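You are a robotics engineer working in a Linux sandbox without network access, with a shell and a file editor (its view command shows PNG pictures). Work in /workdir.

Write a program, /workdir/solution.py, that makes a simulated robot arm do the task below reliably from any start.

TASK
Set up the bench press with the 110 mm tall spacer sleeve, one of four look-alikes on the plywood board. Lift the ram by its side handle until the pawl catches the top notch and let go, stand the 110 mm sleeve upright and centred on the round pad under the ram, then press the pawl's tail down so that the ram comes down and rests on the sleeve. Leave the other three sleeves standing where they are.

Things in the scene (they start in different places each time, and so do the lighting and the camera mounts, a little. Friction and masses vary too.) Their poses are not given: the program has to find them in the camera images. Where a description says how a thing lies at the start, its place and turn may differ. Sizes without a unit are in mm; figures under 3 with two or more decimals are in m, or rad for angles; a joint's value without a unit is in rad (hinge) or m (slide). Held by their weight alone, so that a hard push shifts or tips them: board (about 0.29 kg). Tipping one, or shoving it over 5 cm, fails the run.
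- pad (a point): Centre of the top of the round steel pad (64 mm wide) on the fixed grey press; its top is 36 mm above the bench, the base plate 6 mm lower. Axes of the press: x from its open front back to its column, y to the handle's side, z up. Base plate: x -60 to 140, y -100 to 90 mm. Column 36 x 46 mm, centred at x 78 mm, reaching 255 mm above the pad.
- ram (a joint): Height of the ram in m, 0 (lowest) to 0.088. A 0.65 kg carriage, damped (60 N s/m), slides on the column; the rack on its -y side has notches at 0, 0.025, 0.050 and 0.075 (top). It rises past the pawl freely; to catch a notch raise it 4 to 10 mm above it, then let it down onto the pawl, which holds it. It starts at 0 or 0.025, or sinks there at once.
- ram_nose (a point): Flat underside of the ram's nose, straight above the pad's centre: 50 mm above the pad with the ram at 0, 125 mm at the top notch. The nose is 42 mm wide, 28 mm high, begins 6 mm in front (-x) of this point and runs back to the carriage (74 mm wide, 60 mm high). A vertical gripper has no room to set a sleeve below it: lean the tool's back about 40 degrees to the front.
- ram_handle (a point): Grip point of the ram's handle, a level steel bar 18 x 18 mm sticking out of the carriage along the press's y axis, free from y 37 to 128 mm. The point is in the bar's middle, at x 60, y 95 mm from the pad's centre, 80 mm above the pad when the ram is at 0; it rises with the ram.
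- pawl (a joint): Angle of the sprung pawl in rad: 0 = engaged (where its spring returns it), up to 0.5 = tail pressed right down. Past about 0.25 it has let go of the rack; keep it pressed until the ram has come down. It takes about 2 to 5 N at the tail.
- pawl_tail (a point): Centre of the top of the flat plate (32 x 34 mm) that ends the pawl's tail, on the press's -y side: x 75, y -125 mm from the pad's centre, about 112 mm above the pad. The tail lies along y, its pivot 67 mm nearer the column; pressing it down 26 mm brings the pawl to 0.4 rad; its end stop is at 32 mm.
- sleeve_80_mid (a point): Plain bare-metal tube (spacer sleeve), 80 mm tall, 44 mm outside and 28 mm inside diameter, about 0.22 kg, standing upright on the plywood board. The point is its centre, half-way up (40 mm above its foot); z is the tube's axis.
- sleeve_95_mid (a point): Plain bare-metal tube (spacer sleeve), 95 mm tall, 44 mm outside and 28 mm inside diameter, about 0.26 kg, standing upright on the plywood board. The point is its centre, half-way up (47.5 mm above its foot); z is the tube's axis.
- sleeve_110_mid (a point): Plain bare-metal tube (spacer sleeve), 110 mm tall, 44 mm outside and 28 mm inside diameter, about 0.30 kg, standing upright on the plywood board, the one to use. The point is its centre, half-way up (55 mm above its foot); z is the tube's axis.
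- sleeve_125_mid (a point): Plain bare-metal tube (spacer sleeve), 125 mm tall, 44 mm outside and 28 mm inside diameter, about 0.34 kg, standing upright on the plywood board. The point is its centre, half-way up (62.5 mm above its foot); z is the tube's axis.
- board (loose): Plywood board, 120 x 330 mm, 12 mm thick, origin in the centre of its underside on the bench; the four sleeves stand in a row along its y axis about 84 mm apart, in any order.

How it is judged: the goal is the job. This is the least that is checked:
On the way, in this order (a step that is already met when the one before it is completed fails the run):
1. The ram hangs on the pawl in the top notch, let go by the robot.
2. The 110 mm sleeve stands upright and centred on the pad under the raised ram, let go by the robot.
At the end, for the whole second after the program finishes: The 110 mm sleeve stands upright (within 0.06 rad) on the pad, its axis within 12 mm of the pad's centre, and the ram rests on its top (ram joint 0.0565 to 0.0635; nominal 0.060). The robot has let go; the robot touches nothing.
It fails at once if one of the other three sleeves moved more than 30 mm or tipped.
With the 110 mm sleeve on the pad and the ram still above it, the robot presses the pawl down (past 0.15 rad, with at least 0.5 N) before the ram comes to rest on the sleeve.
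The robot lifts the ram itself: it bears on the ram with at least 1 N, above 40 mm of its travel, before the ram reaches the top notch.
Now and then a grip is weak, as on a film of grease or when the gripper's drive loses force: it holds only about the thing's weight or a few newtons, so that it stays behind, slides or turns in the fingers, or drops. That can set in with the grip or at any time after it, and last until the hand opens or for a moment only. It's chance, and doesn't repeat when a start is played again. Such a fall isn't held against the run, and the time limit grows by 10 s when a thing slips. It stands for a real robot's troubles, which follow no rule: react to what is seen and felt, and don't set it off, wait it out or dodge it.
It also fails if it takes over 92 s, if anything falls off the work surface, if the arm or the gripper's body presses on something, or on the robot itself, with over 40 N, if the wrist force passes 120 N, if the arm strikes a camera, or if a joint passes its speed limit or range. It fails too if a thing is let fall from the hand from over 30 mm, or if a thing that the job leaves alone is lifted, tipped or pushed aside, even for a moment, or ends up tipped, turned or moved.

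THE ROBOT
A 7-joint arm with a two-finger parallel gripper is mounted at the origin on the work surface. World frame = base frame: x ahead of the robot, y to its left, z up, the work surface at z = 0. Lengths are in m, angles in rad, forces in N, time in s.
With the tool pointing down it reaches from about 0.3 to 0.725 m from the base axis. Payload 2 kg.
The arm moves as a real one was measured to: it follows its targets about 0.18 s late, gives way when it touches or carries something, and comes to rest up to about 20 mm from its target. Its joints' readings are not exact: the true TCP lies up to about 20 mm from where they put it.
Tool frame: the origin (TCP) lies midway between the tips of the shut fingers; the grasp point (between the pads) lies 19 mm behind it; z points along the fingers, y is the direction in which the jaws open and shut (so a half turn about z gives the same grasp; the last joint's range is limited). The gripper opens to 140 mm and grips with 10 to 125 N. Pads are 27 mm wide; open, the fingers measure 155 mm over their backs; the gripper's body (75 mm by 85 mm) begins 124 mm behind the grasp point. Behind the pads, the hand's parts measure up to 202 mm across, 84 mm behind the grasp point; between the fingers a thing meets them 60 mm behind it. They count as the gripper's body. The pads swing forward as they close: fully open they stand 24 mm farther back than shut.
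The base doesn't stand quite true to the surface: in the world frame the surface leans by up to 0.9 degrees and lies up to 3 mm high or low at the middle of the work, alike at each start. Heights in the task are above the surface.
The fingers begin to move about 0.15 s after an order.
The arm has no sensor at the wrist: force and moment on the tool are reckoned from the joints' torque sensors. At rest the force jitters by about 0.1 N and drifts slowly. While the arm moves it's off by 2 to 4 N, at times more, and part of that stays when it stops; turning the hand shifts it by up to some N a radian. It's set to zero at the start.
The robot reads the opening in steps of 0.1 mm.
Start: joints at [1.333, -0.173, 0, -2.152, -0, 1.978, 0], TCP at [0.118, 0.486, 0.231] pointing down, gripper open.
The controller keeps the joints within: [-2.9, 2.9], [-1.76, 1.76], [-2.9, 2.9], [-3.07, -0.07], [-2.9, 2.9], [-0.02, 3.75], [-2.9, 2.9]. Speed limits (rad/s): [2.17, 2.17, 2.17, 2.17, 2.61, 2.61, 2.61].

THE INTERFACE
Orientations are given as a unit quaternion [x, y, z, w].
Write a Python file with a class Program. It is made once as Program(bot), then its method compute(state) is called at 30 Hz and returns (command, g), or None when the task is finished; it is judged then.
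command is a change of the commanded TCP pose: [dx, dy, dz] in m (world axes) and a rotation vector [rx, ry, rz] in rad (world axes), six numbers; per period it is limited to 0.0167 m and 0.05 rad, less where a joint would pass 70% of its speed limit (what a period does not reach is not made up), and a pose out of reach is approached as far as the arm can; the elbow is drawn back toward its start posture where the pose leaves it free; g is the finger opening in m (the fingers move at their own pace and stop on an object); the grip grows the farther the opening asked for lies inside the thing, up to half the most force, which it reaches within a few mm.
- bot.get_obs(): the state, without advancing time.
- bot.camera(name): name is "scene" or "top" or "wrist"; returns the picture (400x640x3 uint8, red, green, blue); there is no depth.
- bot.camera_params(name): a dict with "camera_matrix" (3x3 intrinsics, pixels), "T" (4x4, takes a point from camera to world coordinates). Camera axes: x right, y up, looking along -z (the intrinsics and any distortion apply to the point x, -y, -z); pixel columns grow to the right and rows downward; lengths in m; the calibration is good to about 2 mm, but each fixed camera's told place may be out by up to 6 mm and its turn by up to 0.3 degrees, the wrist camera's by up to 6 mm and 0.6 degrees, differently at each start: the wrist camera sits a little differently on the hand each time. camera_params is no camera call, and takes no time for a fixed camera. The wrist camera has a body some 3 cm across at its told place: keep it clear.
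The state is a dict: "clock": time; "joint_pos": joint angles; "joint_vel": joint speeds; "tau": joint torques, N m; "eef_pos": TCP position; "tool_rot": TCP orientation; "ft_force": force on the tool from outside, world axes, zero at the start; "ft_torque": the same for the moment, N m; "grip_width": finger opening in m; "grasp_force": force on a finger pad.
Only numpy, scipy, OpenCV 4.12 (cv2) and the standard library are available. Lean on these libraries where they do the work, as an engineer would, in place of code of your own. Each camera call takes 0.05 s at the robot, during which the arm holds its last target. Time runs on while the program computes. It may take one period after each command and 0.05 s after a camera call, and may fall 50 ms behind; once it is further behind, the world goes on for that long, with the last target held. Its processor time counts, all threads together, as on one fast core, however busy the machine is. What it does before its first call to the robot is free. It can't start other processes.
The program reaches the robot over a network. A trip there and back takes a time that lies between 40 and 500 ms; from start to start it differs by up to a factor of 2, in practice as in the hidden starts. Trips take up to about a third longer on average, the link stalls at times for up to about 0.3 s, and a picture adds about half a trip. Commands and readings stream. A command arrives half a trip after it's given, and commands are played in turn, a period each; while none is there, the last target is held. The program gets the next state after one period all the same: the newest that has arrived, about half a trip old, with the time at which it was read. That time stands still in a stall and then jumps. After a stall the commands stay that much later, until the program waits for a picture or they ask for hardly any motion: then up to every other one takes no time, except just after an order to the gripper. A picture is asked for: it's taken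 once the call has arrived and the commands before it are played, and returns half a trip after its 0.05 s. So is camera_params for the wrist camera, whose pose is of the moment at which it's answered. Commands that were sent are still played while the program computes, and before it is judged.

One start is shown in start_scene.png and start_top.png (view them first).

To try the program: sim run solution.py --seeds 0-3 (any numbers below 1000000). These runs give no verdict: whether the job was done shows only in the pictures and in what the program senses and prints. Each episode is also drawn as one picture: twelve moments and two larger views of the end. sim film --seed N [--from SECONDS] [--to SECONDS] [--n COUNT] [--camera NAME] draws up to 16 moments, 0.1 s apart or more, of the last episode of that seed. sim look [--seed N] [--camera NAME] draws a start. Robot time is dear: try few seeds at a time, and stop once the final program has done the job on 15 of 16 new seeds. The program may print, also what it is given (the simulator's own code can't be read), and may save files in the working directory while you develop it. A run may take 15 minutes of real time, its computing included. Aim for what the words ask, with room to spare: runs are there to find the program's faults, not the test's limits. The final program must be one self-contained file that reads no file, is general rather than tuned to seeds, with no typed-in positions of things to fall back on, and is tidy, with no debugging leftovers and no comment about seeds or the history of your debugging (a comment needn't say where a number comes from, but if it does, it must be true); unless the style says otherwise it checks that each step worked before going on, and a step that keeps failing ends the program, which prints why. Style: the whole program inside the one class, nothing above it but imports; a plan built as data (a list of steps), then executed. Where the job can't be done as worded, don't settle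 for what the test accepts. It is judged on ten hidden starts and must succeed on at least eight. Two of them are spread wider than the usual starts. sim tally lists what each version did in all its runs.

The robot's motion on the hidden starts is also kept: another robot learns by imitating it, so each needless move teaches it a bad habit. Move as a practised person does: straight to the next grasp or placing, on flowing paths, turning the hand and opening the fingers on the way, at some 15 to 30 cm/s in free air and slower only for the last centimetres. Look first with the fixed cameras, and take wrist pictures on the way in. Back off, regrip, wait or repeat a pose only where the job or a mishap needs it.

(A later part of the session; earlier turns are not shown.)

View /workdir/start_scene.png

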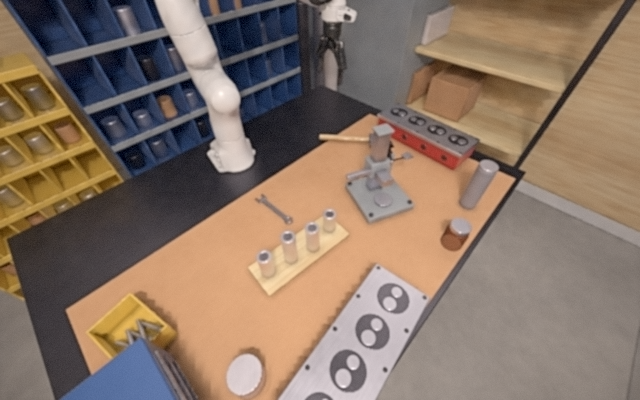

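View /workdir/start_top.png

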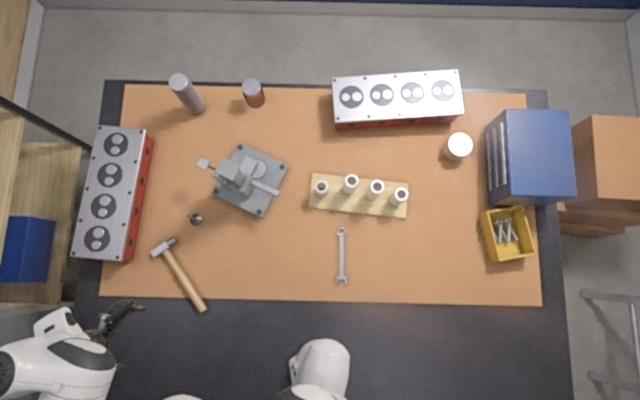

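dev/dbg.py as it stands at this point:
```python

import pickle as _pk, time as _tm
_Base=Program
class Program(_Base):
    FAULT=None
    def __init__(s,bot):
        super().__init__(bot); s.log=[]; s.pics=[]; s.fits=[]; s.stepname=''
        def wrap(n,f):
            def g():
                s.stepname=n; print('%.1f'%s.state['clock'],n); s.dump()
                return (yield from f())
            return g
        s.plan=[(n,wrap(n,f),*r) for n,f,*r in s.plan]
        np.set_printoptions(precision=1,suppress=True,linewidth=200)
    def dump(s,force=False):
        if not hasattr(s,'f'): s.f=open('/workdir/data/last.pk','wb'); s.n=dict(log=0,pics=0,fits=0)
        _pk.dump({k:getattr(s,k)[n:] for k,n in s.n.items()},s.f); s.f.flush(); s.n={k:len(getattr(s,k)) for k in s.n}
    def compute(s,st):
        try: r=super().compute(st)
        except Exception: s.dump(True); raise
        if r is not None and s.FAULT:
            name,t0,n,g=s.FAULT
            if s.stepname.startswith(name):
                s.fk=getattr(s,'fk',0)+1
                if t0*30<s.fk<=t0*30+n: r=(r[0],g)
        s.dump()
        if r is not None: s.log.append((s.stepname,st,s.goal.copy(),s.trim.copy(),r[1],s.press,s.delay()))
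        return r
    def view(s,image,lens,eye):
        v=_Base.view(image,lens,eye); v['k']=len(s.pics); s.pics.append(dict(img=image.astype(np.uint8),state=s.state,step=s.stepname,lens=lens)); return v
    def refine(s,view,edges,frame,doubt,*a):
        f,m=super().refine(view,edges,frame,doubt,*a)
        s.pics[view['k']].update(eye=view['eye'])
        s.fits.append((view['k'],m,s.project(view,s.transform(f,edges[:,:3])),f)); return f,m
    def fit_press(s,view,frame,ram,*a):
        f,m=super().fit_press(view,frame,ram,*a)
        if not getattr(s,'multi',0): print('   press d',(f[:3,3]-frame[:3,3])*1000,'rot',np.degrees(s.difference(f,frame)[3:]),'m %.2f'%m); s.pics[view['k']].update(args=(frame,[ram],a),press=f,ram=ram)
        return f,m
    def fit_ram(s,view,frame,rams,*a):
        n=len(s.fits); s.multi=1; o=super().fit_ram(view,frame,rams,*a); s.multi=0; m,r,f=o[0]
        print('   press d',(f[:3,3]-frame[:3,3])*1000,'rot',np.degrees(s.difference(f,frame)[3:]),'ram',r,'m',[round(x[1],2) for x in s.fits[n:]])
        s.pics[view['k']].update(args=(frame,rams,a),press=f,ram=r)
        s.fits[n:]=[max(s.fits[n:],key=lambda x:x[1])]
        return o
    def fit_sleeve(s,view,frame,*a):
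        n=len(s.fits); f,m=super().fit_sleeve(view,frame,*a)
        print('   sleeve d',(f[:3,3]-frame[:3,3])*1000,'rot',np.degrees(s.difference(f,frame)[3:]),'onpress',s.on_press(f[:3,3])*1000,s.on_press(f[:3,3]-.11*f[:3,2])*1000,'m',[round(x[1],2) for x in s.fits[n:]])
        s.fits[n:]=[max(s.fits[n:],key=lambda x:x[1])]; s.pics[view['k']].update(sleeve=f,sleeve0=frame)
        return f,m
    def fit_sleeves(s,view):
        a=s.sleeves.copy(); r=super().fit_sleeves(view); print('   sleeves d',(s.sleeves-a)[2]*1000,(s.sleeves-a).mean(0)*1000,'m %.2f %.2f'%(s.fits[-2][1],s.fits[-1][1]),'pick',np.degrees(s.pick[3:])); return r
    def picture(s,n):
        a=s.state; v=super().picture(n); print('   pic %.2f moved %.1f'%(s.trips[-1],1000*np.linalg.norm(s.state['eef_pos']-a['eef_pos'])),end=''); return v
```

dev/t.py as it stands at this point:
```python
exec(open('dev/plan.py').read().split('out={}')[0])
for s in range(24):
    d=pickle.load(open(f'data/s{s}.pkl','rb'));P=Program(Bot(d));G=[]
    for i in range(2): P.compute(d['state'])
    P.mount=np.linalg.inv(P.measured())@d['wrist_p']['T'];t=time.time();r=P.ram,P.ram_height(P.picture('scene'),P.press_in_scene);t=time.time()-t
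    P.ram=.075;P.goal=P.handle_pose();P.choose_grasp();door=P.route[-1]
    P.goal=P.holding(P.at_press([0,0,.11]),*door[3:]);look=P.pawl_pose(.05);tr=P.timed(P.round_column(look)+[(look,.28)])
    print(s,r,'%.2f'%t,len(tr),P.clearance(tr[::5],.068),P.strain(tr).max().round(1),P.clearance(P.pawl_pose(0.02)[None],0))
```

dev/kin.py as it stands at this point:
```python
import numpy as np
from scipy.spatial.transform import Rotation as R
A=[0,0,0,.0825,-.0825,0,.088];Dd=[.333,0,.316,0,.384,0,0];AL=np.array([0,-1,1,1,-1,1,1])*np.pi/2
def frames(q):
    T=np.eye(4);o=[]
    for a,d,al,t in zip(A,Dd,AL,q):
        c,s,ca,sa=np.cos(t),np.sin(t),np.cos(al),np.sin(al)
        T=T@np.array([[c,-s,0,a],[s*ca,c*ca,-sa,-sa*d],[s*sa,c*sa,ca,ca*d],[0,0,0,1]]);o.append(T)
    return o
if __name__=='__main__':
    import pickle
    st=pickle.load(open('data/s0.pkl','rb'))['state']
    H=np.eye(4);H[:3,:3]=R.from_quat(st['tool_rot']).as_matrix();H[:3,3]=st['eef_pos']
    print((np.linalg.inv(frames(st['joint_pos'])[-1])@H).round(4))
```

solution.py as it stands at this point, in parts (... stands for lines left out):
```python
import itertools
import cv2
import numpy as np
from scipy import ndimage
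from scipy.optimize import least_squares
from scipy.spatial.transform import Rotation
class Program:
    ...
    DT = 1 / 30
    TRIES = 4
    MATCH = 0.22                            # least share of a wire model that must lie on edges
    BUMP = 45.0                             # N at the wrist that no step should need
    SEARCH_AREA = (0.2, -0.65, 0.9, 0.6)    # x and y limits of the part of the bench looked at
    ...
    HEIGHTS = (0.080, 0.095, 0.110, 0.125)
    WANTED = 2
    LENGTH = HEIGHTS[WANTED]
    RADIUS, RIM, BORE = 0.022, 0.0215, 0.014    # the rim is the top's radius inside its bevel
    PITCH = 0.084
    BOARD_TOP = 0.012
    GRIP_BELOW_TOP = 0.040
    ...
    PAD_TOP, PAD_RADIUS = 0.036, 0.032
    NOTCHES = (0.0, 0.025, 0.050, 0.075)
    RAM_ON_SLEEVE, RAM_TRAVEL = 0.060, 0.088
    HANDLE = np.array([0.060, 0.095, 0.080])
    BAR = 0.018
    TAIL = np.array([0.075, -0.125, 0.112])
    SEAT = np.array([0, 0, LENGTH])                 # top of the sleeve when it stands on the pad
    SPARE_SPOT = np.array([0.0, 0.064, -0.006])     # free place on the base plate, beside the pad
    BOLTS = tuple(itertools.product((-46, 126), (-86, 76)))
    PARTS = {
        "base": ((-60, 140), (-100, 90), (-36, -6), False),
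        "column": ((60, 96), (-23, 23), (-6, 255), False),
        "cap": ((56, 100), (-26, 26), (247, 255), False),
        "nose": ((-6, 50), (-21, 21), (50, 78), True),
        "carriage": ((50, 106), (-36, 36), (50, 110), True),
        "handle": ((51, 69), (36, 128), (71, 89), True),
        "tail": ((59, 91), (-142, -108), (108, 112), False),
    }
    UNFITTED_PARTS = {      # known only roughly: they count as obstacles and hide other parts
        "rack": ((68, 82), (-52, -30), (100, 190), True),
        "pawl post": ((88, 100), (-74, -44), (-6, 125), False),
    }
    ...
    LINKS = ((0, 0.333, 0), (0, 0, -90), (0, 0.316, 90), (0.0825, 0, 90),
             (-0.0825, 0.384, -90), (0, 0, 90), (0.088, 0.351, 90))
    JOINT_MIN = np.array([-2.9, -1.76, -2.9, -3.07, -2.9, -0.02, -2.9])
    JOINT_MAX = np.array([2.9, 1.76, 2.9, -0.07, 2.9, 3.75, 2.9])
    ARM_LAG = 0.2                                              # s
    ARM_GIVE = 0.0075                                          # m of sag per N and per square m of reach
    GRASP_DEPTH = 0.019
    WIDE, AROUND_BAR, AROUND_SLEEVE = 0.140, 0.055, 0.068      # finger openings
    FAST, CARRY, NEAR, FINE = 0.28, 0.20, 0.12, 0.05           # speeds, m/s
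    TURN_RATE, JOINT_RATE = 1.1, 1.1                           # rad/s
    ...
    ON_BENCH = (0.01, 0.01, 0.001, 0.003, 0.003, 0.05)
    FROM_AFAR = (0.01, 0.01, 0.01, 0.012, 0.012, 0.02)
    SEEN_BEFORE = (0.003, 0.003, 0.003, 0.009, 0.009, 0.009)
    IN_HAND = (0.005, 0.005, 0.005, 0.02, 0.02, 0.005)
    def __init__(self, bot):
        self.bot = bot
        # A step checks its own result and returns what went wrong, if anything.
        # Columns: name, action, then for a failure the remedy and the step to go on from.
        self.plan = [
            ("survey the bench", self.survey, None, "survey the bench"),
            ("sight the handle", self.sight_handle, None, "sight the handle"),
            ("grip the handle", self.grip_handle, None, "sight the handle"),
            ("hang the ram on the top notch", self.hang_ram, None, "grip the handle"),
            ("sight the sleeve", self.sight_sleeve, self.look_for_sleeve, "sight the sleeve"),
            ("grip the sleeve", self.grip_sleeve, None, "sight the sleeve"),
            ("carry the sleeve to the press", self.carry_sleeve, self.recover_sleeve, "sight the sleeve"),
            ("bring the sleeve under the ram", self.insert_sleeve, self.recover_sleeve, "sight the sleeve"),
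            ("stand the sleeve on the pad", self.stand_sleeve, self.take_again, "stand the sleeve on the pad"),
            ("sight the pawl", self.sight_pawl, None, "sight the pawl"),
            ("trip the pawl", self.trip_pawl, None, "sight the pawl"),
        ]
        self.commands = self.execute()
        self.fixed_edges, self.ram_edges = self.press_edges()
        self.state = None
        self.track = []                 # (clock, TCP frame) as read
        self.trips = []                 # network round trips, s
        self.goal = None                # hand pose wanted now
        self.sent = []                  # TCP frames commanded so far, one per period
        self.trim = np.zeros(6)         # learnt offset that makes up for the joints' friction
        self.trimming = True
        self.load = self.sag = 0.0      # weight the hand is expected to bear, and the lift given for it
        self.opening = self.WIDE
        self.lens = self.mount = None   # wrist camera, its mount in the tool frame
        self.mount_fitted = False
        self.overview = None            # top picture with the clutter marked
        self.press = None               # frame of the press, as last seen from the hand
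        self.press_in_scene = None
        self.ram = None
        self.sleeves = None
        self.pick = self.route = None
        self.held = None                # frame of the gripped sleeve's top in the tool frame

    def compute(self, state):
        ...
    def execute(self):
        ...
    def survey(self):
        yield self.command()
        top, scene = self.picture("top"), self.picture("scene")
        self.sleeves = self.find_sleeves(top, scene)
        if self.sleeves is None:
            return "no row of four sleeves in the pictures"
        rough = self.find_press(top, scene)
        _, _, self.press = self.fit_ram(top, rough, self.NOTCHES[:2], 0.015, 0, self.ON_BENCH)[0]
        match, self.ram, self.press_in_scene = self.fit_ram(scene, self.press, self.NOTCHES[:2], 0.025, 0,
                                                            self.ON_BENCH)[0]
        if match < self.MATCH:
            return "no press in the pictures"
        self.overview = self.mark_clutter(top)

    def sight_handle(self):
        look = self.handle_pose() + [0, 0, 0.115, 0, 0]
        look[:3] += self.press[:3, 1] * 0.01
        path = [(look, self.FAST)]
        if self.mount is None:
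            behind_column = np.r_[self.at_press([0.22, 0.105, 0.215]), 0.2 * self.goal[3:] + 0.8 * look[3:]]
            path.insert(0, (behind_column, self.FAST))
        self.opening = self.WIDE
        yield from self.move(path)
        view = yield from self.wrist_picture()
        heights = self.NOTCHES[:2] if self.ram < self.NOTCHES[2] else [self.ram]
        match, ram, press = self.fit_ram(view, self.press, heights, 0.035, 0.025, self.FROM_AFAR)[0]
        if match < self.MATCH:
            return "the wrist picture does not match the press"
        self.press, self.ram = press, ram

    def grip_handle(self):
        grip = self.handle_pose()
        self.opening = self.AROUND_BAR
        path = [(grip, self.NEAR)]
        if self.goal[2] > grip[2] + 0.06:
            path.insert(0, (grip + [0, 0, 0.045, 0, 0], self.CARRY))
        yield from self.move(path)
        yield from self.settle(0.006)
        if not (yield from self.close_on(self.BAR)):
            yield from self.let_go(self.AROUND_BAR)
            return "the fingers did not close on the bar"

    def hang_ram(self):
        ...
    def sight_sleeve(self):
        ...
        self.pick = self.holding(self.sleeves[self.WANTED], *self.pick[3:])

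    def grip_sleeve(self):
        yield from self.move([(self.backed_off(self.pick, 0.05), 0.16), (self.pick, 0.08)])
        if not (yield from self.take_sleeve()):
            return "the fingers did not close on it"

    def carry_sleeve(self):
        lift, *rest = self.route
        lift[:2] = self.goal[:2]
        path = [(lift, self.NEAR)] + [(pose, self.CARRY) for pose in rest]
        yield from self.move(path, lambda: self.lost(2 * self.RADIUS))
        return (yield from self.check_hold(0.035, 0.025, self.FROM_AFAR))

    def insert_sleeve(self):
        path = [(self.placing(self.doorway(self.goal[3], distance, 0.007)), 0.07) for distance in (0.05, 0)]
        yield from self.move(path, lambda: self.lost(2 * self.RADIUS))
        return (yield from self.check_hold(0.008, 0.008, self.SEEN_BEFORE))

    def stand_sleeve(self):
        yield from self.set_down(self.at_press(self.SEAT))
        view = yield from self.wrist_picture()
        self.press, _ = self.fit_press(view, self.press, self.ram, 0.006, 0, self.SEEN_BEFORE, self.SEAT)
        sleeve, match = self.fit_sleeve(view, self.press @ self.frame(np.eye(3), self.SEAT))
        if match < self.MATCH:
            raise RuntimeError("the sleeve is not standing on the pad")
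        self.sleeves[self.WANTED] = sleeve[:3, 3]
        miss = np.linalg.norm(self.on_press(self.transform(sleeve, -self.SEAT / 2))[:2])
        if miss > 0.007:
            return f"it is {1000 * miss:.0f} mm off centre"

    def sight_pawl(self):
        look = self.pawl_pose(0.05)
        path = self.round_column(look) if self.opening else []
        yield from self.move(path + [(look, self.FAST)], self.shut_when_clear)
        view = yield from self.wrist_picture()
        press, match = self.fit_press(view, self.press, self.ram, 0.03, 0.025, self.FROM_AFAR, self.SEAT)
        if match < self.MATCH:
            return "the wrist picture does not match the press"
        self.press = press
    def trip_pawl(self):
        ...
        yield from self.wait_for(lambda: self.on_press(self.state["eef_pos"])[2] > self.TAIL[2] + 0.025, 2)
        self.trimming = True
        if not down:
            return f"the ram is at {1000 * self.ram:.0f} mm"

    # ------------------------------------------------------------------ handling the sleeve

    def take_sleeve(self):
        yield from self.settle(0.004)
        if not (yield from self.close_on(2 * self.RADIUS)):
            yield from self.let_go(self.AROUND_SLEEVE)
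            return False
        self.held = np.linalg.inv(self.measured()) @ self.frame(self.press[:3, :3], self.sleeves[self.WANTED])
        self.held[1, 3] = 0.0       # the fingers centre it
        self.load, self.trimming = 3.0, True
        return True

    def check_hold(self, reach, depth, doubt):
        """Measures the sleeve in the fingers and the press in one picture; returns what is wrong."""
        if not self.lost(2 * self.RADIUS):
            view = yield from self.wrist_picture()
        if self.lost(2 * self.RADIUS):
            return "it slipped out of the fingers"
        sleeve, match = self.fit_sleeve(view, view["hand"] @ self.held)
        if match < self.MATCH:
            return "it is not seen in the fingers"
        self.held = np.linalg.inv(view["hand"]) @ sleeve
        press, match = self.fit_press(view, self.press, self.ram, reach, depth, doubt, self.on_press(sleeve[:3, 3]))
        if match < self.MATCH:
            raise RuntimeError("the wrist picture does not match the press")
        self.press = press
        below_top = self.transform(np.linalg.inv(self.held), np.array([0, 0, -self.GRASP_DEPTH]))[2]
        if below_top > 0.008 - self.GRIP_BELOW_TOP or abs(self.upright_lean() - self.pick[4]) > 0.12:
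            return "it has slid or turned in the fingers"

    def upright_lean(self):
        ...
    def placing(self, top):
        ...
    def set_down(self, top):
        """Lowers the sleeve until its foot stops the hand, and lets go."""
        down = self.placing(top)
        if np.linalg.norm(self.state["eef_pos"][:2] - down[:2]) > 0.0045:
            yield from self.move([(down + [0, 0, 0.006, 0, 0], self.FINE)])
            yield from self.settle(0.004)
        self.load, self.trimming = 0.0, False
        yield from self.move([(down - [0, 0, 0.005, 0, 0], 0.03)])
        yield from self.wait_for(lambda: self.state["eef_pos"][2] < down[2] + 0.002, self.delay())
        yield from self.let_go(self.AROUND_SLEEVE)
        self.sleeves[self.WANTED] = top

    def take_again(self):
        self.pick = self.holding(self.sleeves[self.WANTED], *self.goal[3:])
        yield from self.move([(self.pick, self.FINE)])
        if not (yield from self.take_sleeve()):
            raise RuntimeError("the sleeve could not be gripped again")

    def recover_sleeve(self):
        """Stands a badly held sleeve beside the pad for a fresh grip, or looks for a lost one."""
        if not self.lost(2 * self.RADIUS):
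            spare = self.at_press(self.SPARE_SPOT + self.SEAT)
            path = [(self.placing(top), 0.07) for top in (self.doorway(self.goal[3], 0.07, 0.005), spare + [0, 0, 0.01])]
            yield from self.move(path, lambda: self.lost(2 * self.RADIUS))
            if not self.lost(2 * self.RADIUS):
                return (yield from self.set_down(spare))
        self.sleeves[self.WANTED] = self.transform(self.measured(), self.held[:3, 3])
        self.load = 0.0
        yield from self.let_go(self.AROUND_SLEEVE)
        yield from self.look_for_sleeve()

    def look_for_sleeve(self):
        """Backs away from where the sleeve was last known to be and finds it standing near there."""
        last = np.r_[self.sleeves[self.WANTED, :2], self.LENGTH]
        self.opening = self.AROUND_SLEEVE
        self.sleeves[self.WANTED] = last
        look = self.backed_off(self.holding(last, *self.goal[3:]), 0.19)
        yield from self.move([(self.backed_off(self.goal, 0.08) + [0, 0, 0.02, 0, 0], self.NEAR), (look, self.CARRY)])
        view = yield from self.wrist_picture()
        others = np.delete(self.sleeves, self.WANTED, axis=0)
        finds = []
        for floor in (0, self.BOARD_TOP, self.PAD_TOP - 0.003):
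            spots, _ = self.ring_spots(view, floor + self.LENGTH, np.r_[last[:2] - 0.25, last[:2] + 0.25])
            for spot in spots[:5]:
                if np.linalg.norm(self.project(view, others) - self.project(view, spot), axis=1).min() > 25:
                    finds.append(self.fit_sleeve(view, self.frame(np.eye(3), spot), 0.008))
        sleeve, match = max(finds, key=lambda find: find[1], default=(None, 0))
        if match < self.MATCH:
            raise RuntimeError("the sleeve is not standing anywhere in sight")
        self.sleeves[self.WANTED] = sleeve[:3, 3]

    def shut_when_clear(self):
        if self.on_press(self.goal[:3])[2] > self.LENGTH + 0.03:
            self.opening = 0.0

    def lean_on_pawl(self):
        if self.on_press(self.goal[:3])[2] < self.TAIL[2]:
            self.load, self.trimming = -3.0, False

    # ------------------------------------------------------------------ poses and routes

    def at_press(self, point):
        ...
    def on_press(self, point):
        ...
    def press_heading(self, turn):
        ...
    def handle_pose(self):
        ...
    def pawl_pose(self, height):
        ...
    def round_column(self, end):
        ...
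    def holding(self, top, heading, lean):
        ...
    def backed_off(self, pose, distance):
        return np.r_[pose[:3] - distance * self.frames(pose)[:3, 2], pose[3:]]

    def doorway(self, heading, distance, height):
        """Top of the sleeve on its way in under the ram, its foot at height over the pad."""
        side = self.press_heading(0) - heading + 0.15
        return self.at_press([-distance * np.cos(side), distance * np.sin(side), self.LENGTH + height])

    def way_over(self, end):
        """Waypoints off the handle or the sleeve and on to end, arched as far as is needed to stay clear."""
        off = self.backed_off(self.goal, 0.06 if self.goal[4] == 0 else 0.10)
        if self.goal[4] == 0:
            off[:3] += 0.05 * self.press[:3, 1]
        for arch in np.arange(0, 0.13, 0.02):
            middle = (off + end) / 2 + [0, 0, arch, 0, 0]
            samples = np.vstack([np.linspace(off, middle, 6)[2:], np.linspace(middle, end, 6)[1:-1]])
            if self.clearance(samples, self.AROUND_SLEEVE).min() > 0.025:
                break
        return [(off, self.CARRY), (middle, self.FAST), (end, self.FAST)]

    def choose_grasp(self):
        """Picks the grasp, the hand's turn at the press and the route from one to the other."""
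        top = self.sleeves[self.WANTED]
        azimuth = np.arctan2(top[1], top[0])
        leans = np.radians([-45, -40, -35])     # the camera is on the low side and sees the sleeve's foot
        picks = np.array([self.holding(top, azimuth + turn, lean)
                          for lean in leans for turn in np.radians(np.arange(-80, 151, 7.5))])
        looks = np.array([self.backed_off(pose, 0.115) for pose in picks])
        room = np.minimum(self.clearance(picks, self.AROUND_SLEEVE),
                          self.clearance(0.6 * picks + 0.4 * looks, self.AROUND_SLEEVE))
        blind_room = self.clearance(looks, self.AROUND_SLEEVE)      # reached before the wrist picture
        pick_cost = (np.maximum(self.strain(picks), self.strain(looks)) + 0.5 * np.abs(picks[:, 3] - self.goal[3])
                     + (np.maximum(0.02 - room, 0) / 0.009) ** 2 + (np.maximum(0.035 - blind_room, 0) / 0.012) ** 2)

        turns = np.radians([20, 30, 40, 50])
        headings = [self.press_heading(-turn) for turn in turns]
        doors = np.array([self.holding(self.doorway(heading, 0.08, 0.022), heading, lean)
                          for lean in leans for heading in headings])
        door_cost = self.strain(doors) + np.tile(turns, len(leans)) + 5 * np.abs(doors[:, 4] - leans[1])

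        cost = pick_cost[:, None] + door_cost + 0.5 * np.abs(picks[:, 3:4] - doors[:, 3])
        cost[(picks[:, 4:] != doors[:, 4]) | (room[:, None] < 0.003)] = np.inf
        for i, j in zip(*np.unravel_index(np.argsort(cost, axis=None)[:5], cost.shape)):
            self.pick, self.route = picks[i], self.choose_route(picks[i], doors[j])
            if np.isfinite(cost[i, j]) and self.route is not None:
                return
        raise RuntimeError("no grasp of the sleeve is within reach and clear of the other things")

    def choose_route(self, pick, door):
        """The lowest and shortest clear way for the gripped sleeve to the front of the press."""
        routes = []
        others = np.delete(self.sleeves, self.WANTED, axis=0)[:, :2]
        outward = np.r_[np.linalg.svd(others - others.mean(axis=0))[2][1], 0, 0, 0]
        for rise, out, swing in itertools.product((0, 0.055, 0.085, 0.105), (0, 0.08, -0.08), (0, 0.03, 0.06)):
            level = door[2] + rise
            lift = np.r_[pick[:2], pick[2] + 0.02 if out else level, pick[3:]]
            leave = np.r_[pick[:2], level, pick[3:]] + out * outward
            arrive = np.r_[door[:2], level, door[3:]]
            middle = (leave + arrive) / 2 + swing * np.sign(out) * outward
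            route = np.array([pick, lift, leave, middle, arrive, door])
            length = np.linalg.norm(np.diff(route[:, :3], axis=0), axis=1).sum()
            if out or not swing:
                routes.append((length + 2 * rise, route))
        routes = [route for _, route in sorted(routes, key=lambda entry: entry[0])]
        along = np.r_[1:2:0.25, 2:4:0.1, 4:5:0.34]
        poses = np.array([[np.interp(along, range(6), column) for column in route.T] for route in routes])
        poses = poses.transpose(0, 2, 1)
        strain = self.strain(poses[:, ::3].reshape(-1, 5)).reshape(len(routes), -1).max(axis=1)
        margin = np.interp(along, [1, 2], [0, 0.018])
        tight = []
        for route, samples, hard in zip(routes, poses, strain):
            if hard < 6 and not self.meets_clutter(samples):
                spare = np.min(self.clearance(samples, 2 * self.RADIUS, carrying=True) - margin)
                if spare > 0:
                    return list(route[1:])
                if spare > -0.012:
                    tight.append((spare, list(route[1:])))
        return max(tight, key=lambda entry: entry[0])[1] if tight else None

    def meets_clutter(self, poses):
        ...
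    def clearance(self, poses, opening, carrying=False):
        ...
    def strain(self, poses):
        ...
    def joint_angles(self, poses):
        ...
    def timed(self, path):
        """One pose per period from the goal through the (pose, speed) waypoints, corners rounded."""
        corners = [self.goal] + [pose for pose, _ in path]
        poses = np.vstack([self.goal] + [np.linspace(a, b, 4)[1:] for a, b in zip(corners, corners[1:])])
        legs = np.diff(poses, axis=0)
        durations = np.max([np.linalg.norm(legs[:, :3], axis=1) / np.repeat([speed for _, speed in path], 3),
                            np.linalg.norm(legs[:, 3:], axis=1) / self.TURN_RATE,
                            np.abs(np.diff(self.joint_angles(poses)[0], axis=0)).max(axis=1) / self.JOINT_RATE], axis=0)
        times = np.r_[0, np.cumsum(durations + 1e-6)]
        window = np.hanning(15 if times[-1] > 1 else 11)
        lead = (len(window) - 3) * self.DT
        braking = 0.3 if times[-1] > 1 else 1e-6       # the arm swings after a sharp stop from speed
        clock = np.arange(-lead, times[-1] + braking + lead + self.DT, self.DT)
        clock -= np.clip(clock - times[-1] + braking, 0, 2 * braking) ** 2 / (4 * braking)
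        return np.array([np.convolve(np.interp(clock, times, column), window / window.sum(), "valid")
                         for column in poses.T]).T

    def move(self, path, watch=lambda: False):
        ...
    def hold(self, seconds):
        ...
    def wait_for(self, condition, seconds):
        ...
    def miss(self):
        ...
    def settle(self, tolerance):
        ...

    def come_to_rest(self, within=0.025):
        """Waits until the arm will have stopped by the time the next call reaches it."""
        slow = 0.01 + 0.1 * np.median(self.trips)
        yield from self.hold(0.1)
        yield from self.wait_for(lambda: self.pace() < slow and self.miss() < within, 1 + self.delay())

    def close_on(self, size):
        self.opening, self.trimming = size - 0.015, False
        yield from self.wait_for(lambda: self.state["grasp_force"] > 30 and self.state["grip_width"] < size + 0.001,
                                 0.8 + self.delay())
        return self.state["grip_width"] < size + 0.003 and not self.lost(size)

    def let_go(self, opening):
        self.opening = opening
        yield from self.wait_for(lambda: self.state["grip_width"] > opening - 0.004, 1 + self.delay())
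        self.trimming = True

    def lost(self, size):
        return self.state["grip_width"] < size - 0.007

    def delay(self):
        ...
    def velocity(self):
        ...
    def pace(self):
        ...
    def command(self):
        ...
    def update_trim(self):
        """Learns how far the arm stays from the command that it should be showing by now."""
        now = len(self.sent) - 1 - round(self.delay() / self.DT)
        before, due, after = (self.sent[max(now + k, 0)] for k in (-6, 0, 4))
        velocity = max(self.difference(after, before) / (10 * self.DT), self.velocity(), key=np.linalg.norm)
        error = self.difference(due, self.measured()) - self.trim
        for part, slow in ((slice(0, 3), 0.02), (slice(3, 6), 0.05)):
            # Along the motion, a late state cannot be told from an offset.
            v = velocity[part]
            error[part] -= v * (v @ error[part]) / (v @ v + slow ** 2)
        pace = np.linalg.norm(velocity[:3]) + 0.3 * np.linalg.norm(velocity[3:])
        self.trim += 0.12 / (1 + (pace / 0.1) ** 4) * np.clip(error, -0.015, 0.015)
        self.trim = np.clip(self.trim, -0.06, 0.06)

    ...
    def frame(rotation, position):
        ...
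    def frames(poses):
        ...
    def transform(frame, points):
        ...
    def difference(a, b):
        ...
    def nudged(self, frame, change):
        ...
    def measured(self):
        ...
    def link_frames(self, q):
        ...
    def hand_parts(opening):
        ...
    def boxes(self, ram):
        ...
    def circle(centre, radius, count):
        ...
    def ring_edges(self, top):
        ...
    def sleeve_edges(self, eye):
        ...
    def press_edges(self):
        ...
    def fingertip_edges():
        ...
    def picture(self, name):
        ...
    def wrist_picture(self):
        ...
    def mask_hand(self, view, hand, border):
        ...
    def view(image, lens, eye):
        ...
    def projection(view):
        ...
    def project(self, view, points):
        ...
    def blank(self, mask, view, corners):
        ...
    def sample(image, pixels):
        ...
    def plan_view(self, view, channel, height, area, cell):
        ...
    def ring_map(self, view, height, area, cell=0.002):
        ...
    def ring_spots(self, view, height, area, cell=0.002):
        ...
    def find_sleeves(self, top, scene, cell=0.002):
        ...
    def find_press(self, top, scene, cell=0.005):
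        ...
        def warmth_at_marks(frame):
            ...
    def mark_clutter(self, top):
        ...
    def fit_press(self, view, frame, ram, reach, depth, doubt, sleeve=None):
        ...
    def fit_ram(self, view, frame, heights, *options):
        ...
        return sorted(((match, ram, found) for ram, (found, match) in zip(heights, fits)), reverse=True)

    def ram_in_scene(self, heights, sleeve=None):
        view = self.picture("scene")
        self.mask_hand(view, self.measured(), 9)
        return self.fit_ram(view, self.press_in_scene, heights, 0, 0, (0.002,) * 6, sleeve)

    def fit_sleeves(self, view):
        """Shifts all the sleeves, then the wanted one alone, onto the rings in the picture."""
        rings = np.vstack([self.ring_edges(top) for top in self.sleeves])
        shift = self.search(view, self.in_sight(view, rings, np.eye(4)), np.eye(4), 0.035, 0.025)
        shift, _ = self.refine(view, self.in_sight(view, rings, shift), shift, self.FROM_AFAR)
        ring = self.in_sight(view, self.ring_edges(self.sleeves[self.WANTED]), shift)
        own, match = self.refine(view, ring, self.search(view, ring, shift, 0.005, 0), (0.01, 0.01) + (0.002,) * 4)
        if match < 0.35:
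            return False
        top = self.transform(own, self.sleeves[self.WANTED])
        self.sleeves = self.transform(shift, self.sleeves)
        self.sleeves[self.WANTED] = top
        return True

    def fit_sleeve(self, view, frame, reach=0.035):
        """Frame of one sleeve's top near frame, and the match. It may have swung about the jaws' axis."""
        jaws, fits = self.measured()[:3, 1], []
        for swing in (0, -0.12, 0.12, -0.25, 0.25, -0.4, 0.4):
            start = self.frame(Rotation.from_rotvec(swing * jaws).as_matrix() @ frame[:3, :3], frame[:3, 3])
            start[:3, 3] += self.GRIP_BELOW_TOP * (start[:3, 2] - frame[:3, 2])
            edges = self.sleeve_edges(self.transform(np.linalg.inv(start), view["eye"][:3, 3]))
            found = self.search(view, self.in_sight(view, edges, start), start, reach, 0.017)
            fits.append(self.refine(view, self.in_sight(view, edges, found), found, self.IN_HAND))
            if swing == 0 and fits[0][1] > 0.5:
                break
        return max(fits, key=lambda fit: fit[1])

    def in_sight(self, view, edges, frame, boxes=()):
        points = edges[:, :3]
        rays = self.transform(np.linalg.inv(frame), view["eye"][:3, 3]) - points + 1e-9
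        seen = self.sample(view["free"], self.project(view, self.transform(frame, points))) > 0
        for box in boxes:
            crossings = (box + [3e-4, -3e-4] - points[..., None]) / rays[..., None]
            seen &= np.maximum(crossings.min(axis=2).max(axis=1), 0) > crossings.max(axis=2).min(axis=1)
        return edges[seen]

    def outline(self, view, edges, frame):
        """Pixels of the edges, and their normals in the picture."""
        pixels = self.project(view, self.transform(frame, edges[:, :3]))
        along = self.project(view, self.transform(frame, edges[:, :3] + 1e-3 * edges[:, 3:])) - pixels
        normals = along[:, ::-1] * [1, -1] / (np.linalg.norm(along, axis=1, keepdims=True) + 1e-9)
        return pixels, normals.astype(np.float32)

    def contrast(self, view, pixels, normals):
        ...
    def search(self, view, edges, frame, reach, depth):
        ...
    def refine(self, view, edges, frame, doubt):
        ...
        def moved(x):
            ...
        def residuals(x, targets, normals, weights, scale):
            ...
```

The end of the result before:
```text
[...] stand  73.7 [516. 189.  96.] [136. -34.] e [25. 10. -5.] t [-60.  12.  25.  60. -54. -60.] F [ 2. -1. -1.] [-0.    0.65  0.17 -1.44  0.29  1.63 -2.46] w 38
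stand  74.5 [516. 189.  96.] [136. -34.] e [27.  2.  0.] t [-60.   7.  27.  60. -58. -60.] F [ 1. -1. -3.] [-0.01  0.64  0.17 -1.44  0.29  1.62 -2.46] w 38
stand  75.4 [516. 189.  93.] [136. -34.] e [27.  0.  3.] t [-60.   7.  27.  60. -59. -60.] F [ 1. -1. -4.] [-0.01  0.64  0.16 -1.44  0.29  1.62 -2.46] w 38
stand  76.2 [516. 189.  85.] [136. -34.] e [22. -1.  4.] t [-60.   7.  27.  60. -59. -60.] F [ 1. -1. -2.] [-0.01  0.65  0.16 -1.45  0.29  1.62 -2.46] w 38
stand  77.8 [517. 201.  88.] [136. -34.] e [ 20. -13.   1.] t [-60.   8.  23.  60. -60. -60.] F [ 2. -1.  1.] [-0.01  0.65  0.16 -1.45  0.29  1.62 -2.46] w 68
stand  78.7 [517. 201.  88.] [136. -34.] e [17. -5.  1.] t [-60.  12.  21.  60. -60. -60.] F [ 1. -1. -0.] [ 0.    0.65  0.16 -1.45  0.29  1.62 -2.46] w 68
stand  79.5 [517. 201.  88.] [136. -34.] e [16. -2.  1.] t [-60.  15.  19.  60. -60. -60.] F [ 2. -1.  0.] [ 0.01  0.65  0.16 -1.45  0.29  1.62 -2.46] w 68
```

```bash
cd /workdir; python3 - <<'E'
s=open('solution.py').read()
def rep(a,b):
    global s
    assert s.count(a)==1,a
    s=s.replace(a,b)
def sect(a,b,new):
    global s
    i=s.index(a);j=s.index(b,i);s=s[:i]+new+s[j:]
rep('self.take_again, "stand the sleeve on the pad")','self.take_again, "bring the sleeve under the ram")')
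rep("""            yield from self.let_go(self.AROUND_BAR)
            return "the fingers did not close on the bar\"""","""            return "the fingers have no firm hold of the bar\"""")
rep("self.close_on(self.BAR)","self.close_on(self.BAR, self.AROUND_BAR)")
rep('return "the fingers did not close on it"','return "the fingers have no firm hold of it"')
sect("    def carry_sleeve(","    def stand_sleeve(",'''    def carry_sleeve(self):
        def weak_at_start():
            return self.state["grasp_force"] < self.FIRM and self.near_pick()

        lift, *rest = self.route
        lift[:2] = self.goal[:2]
        path = [(lift, self.NEAR)] + [(pose, self.CARRY) for pose in rest]
        yield from self.move(path, lambda: self.lost(2 * self.RADIUS) or weak_at_start())
        if weak_at_start():
            return "the grip is weak"
        return (yield from self.check_hold(0.035, 0.025, self.FROM_AFAR))

    def insert_sleeve(self):
        away = np.linalg.norm(self.on_press(self.held_top())[:2])
        path = [(self.placing(self.doorway(self.goal[3], distance, 0.008)), 0.07)
                for distance in (min(away, 0.05), 0)]
        yield from self.move(path, lambda: self.lost(2 * self.RADIUS))
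        fault = yield from self.check_hold(0.008, 0.008, self.SEEN_BEFORE)
        if fault:
            return fault
        centred = self.placing(self.at_press(self.SEAT + [0, 0, 0.006]))
        if np.linalg.norm(self.state["eef_pos"][:2] - centred[:2]) > 0.005:
            yield from self.move([(centred, self.FINE)])
            yield from self.settle(0.004)
            if self.miss() > 0.008:
                return "something is in its way"

''')
sect("    def take_sleeve(","    def check_hold(",'''    def take_sleeve(self):
        yield from self.settle(0.004)
        if self.miss() > 0.012 or not (yield from self.close_on(2 * self.RADIUS, self.AROUND_SLEEVE)):
            return False
        self.held = np.linalg.inv(self.measured()) @ self.frame(self.press[:3, :3], self.sleeves[self.WANTED])
        self.held[1, 3] = 0.0       # the fingers centre it
        self.load, self.trimming = 3.0, True
        return True

    def held_top(self):
        return self.transform(self.measured(), self.held[:3, 3])

    def near_pick(self):
        return np.linalg.norm(self.goal[:2] - self.pick[:2]) < 0.03

''')
rep("""        if match < self.MATCH:
            return "it is not seen""","""        if match < 0.3:
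            return "it is not seen""")
rep("""        if np.linalg.norm(self.state["eef_pos"][:2] - down[:2]) > 0.0045:
            yield from self.move([(down + [0, 0, 0.006, 0, 0], self.FINE)])
            yield from self.settle(0.004)
""","")
sect("    def recover_sleeve(","    def shut_when_clear",'''    def recover_sleeve(self):
        """Puts a badly held sleeve down for a fresh grip, back in its place or beside the pad."""
        if not self.lost(2 * self.RADIUS):
            if self.near_pick() and np.linalg.norm(self.on_press(self.goal[:3])[:2]) > 0.05:
                spot, way = self.sleeves[self.WANTED].copy(), []
            else:
                spot, way = self.at_press(self.SPARE_SPOT + self.SEAT), [self.doorway(self.goal[3], 0.07, 0.005)]
            yield from self.move([(self.placing(top), 0.07) for top in way + [spot + [0, 0, 0.008]]],
                                 lambda: self.lost(2 * self.RADIUS))
            yield from self.settle(0.005)
            if not self.lost(2 * self.RADIUS):
                return (yield from self.set_down(spot))
        self.sleeves[self.WANTED, :2] = self.held_top()[:2]
        self.load = 0.0
        yield from self.let_go(self.AROUND_SLEEVE)
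        yield from self.look_for_sleeve()

    def look_for_sleeve(self):
        """Backs away from where the sleeve was last known to be and finds it standing near there."""
        last = self.sleeves[self.WANTED].copy()
        looks = np.array([self.backed_off(self.holding(last, self.goal[3] + turn, lean), 0.18)
                          for turn in np.radians(np.arange(-60, 61, 15)) for lean in np.radians([-40, -25, -10])])
        cost = (self.strain(looks) + np.abs(looks[:, 3:] - self.goal[3:]).sum(axis=1)
                + self.cramp(self.clearance(looks, self.AROUND_SLEEVE), 0.035))
        yield from self.move(self.way_over(looks[cost.argmin()]))
        view = yield from self.wrist_picture()
        others = self.project(view, np.delete(self.sleeves, self.WANTED, axis=0))
        finds = []
        for floor in (0, self.PAD_TOP - 0.006):
            spots, _ = self.ring_spots(view, floor + self.LENGTH, np.r_[last[:2] - 0.25, last[:2] + 0.25])
            finds += [self.fit_ring(view, spot, 0.008) for spot in spots[:4]
                      if np.linalg.norm(others - self.project(view, spot), axis=1).min() > 30]
        top, match = max(finds, key=lambda find: find[1], default=(None, 0))
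        if match < self.RING_MATCH:
            raise RuntimeError("the sleeve is not standing anywhere in sight")
        self.sleeves[self.WANTED] = top

''')
sect("    def way_over(","    def choose_grasp(",'''    def way_over(self, end):
        """Waypoints off the handle or the sleeve and on to end, arched as far as is needed to stay clear."""
        if self.goal[4] == 0:
            exits = [self.goal + np.r_[self.press[:3, :3] @ [0, 0.05, 0.06], 0, 0]]
        elif self.goal[2] < self.sleeves[self.WANTED, 2]:
            exits = np.linspace(self.backed_off(self.goal, 0.10), self.goal + [0, 0, 0.085, 0, 0], 3)
        else:
            exits = [self.goal]
        options = []
        for off, arch in itertools.product(exits, np.arange(0, 0.13, 0.03)):
            middle = (off + end) / 2 + [0, 0, arch, 0, 0]
            samples = np.vstack([np.linspace(off, middle, 5)[1:], np.linspace(middle, end, 5)[1:-1]])
            cost = (self.strain(np.vstack([off, samples])).max() + 5 * arch
                    + self.cramp(self.clearance(samples, self.AROUND_SLEEVE).min(), 0.03))
            options.append((cost, [(off, self.CARRY), (middle, self.FAST), (end, self.FAST)]))
            if cost < 1:
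                break
        return min(options, key=lambda option: option[0])[1]

    @staticmethod
    def cramp(room, wanted):
        """Cost of having less room than wanted, on the scale of strain()."""
        return (np.maximum(wanted - room, 0) / 0.01) ** 2

''')
rep("+ (np.maximum(0.02 - room, 0) / 0.009) ** 2 + (np.maximum(0.035 - blind_room, 0) / 0.012) ** 2)","+ self.cramp(room, 0.021) + self.cramp(blind_room, 0.033))")
rep("(0, 0.08, -0.08)","(0, 0.09, -0.09)")
rep("""        legs = np.diff(poses, axis=0)
""","""        legs = np.diff(poses, axis=0)
        angles, reached = self.joint_angles(poses)
        if not reached[1:].all():
            raise RuntimeError("the way leads out of the arm's reach")
""")
rep("np.abs(np.diff(self.joint_angles(poses)[0], axis=0))","np.abs(np.diff(angles, axis=0))")
sect("    def close_on(","    def let_go(",'''    def close_on(self, size, around):
        """Grips a thing of the given size, afresh if the grip feels weak; lets go if that fails."""
        for _ in range(2):
            self.opening, self.trimming = size - 0.015, False
            yield from self.wait_for(lambda: self.state["grasp_force"] > 30 and self.state["grip_width"] < size + 0.001,
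                                     0.8 + self.delay())
            there = self.state["grip_width"] < size + 0.003 and not self.lost(size)
            if there and self.state["grasp_force"] > self.FIRM:
                return True
            yield from self.let_go(around)
            if not there:
                break
        return False

''')
rep("< size - 0.007","< size - 0.010")
rep("np.clip(self.trim, -0.06, 0.06)","np.clip(self.trim, -0.1, 0.1)")
rep("    BUMP =","    RING_MATCH = 0.42                       # the same for a sleeve's top that is searched for\n    FIRM = 15.0                             # N on a finger pad in a sound grip\n    BUMP =")
sect("    def fit_sleeves(","    def in_sight(",'''    def fit_sleeves(self, view):
        """Shifts all the sleeves onto the rings in the picture, then fits the wanted one alone."""
        rings = np.vstack([self.ring_edges(top) for top in self.sleeves])
        shift = self.search(view, self.in_sight(view, rings, np.eye(4)), np.eye(4), 0.035, 0.025)
        shift, _ = self.refine(view, self.in_sight(view, rings, shift), shift, self.FROM_AFAR)
        sleeves = self.transform(shift, self.sleeves)
        top, match = self.fit_ring(view, sleeves[self.WANTED], 0.005, depth=0)
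        alone, alone_match = self.fit_ring(view, self.sleeves[self.WANTED], 0.035)
        if alone_match > match + 0.08:      # it no longer stands where it did among the others
            sleeves, top, match = self.sleeves, alone, alone_match
        if match > self.RING_MATCH:
            self.sleeves = sleeves
            self.sleeves[self.WANTED] = top
        return match > self.RING_MATCH

    def fit_ring(self, view, top, reach, depth=0.025):
        """Centre of a level ring near top, and the match; with no depth to search, its height is trusted."""
        ring = self.ring_edges(top)
        shift = self.search(view, self.in_sight(view, ring, np.eye(4)), np.eye(4), reach, depth)
        seen = self.in_sight(view, ring, shift)
        shift, match = self.refine(view, seen, shift, (0.01, 0.01, 0.01 if depth else 0.002) + (0.01,) * 3)
        return self.transform(shift, top), match * min(2 * len(seen) / len(ring), 1)

    def fit_sleeve(self, view, frame):
        """Frame of one sleeve's top near frame, and the match. It may have swung about the jaws' axis."""
        fits = []
        for swing in (0, -0.12, 0.12, -0.25, 0.25, -0.4, 0.4):
            start = self.nudged(frame, np.r_[0, 0, 0, swing * view["hand"][:3, 1]])
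            start[:3, 3] += self.GRIP_BELOW_TOP * (start[:3, 2] - frame[:3, 2])
            edges = self.sleeve_edges(self.transform(np.linalg.inv(start), view["eye"][:3, 3]))
            found = self.search(view, self.in_sight(view, edges, start), start, 0.03, 0.017)
            found, match = self.refine(view, self.in_sight(view, edges, found), found, self.IN_HAND)
            fits.append((found, match - 0.04 * bool(swing)))
            if fits[0][1] > 0.46:
                break
        return max(fits, key=lambda fit: fit[1])

''')
open('solution.py','w').write(s)
s=open('dev/dbg.py').read()
rep("'m %.2f %.2f'%(s.fits[-2][1],s.fits[-1][1])","'m',[round(f[1],2) for f in s.fits[-3:]]")
open('dev/dbg.py','w').write(s)
E
cat > dev/t.py <<'E'
exec(open('dev/plan.py').read().split('out={}')[0])
from scipy.spatial.transform import Rotation
import copy
d=pickle.load(open(f'data/s0.pkl','rb'));P=Program(Bot(d));P.compute(d['state']);P.compute(d['state'])
P.mount=np.linalg.inv(P.measured())@d['wrist_p']['T'];P.overview['free'][:]=1
rng=np.random.default_rng(0);bad=0;n=0;W=[]
while n<300:
    pad=np.array([rng.uniform(.45,.66),rng.uniform(0,.3),.036]);yaw=np.radians(rng.uniform(140,185))
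    if np.hypot(*pad[:2])>.69: continue
    P.press=P.frame(Rotation.from_euler('z',yaw).as_matrix(),pad)
    c=np.array([rng.uniform(.38,.64),rng.uniform(-.36,-.1)]);a=np.radians(rng.uniform(-60,60));u=np.array([-np.sin(a),np.cos(a)]);v=np.array([u[1],-u[0]])
    xy=c+np.outer(rng.permutation(4)-1.5,u)*.084+np.outer(rng.uniform(-.012,.012,4),v)+np.outer(rng.uniform(-.005,.005,4),u)
    P.sleeves=np.c_[xy,.012+np.array(P.HEIGHTS)];r=np.hypot(*xy.T)
    if r.max()>.72 or r.min()<.33 or P.on_press(P.sleeves)[:,1].min()<.155: continue
    n+=1;P.ram=.075;P.goal=P.handle_pose();st='grasp'
    try:
        t=time.time();P.choose_grasp();st='over';w=P.way_over(P.backed_off(P.pick,.115));tr=P.timed(w);t=time.time()-t
        c1=P.clearance(tr[12::3],.068).min();s1=P.strain(tr[::3]).max();P.goal=P.pick;c2=P.clearance(np.linspace(P.pick,w[-1][0],6),.068).min();st='carry'
        tr=P.timed([(P.route[0],.12)]+[(p,.2) for p in P.route[1:]]);c3=P.clearance(tr[::2],.044,True).min();s3=P.strain(tr[::3]).max()
        P.goal=P.holding(P.at_press(P.SEAT),*P.route[-1][3:]);st='pawl';look=P.pawl_pose(.05);tr=P.timed(P.round_column(look)+[(look,.28)]);s4=P.strain(tr[::3]).max()
        W.append((c1,c2,c3,-s1,-s3,-s4,-t))
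        if min(c1-.008,c2,c3)<.007 or max(s1,s3,s4)>5: print(n,pad,np.degrees(yaw).round(),P.sleeves[2],np.degrees(P.pick[3:]).round(),np.array(W[-1]))
    except RuntimeError as e: bad+=1;print('BAD',st,e,pad,np.degrees(yaw).round(),P.sleeves[2],np.degrees(a).round())
print(bad,np.percentile(W,[0,5,50],axis=0))
E
python3 dev/t.py
```

```text
BAD grasp no grasp of the sleeve is within reach and clear of the other things [0.649 0.138 0.036] 174.0 [ 0.539 -0.247  0.122] 34.0
BAD grasp no grasp of the sleeve is within reach and clear of the other things [0.651 0.215 0.036] 184.0 [ 0.502 -0.071  0.122] 40.0
25 [0.519 0.257 0.036] 140.0 [ 0.511 -0.16   0.122] [-67. -40.] [ 0.023  0.042  0.028 -0.438   -inf -0.    -0.072]
BAD grasp no grasp of the sleeve is within reach and clear of the other things [0.648 0.165 0.036] 181.0 [ 0.499 -0.192  0.122] 32.0
BAD carry the way leads out of the arm's reach [0.473 0.231 0.036] 141.0 [ 0.49  -0.013  0.122] -18.0
BAD grasp no grasp of the sleeve is within reach and clear of the other things [0.649 0.094 0.036] 174.0 [ 0.487 -0.14   0.122] -58.0
41 [0.478 0.092 0.036] 157.0 [ 0.547 -0.151  0.122] [-50. -35.] [ 0.024  0.024  0.021 -0.77    -inf -0.    -0.077]
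42 [0.459 0.295 0.036] 143.0 [ 0.468 -0.201  0.122] [-73. -40.] [ 0.023  0.027  0.028 -1.433   -inf -0.    -0.075]
BAD grasp no grasp of the sleeve is within reach and clear of the other things [0.535 0.152 0.036] 184.0 [ 0.39  -0.073  0.122] 31.0
BAD grasp no grasp of the sleeve is within reach and clear of the other things [0.618 0.191 0.036] 183.0 [ 0.467 -0.288  0.122] -26.0
52 [0.644 0.23  0.036] 157.0 [ 0.496 -0.114  0.122] [ 50. -40.] [ 0.023  0.019  0.014 -0.    -0.    -7.137 -0.055]
BAD grasp no grasp of the sleeve is within reach and clear of the other things [0.638 0.231 0.036] 180.0 [ 0.548 -0.43   0.122] 49.0
68 [0.582 0.005 0.036] 157.0 [ 0.483 -0.371  0.122] [-50. -40.] [ 0.024  0.02   0.017 -1.83    -inf -0.    -0.08 ]
74 [0.523 0.079 0.036] 154.0 [ 0.402 -0.19   0.122] [ 82. -35.] [ 0.021  0.01   0.005 -0.012 -0.145 -0.    -0.059]
BAD grasp no grasp of the sleeve is within reach and clear of the other things [0.615 0.184 0.036] 183.0 [ 0.431 -0.111  0.122] -7.0
BAD grasp no grasp of the sleeve is within reach and clear of the other things [0.629 0.1   0.036] 176.0 [ 0.553 -0.259  0.122] -10.0
BAD carry the way leads out of the arm's reach [0.617 0.135 0.036] 141.0 [ 0.537 -0.238  0.122] -28.0
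BAD grasp no grasp of the sleeve is within reach and clear of the other things [0.653 0.193 0.036] 177.0 [ 0.497 -0.219  0.122] -48.0
132 [0.498 0.261 0.036] 158.0 [ 0.497 -0.317  0.122] [-90. -40.] [ 0.024  0.019  0.018 -0.535   -inf -0.    -0.067]
140 [0.659 0.102 0.036] 142.0 [ 0.478 -0.161  0.122] [-76. -40.] [ 0.025  0.019  0.016 -0.399   -inf -2.205 -0.062]
149 [0.488 0.171 0.036] 141.0 [ 0.413 -0.054  0.122] [ 85. -35.] [ 0.021  0.01   0.006 -0.15  -0.    -0.    -0.055]
161 [0.6   0.042 0.036] 173.0 [ 0.301 -0.153  0.122] [ 73. -35.] [ 0.022  0.018  0.006 -0.106 -0.506 -0.114 -0.164]
172 [0.476 0.104 0.036] 145.0 [ 0.481 -0.242  0.122] [-69. -40.] [ 0.023  0.025  0.028 -1.792   -inf -0.004 -0.078]
189 [0.496 0.275 0.036] 149.0 [ 0.522 -0.198  0.122] [-101.  -40.] [ 0.023  0.019  0.018 -0.167   -inf -0.    -0.064]
202 [0.639 0.224 0.036] 175.0 [ 0.612 -0.285  0.122] [-45. -35.] [ 0.025  0.013  0.021 -0.      -inf -2.892 -0.056]
207 [0.606 0.265 0.036] 140.0 [ 0.363 -0.08   0.122] [ 73. -40.] [ 0.024  0.022  0.022 -0.192 -0.082 -5.204 -0.056]
215 [0.5   0.249 0.036] 177.0 [ 0.52  -0.063  0.122] [-87. -40.] [ 0.015  0.019  0.014 -0.206 -0.74  -0.    -0.063]
BAD grasp no grasp of the sleeve is within reach and clear of the other things [0.655 0.001 0.036] 169.0 [ 0.539 -0.318  0.122] -1.0
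225 [0.615 0.226 0.036] 141.0 [ 0.532 -0.282  0.122] [-40. -40.] [ 0.023  0.017  0.024 -2.302   -inf -1.882 -0.079]
BAD grasp no grasp of the sleeve is within reach and clear of the other things [0.623 0.196 0.036] 184.0 [ 0.524 -0.283  0.122] 46.0
BAD grasp no grasp of the sleeve is within reach and clear of the other things [0.632 0.121 0.036] 181.0 [ 0.569 -0.036  0.122] -5.0
240 [0.465 0.184 0.036] 172.0 [ 0.526 -0.166  0.122] [-60. -40.] [ 0.024  0.029  0.028 -1.379   -inf -0.    -0.075]
242 [0.533 0.001 0.036] 181.0 [ 0.314 -0.204  0.122] [ 44. -40.] [ 0.022  0.018  0.006 -0.    -1.165 -1.026 -0.104]
247 [0.632 0.018 0.036] 170.0 [ 0.52  -0.23   0.122] [ 91. -35.] [ 0.025  0.02   0.022 -0.    -5.614 -2.864 -0.055]
251 [0.494 0.248 0.036] 148.0 [ 0.539 -0.196  0.122] [-62. -40.] [ 0.023  0.02   0.023 -0.626   -inf -0.    -0.075]
BAD grasp no grasp of the sleeve is within reach and clear of the other things [0.66  0.056 0.036] 171.0 [ 0.47  -0.137  0.122] 59.0
BAD grasp no grasp of the sleeve is within reach and clear of the other things [0.619 0.035 0.036] 185.0 [ 0.453 -0.215  0.122] 6.0
BAD grasp no grasp of the sleeve is within reach and clear of the other things [0.647 0.232 0.036] 184.0 [ 0.571 -0.173  0.122] 12.0
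288 [0.457 0.051 0.036] 176.0 [ 0.491 -0.241  0.122] [-91. -40.] [ 0.022  0.021  0.021 -0.473   -inf -0.833 -0.079]
293 [0.565 0.22  0.036] 161.0 [ 0.59  -0.14   0.122] [-26. -40.] [ 0.024  0.016  0.019 -1.848   -inf -0.    -0.082]
18 [[ 0.015  0.009  0.005 -2.302    nan -7.137 -0.164]
 [ 0.021  0.01   0.009 -0.769 -5.517 -1.876 -0.077]
 [ 0.023  0.019  0.019 -0.    -0.057 -0.    -0.058]]
numpy/lib/_function_base_impl.py:4671: RuntimeWarning: invalid value encountered in subtract
  diff_b_a = subtract(b, a)
```

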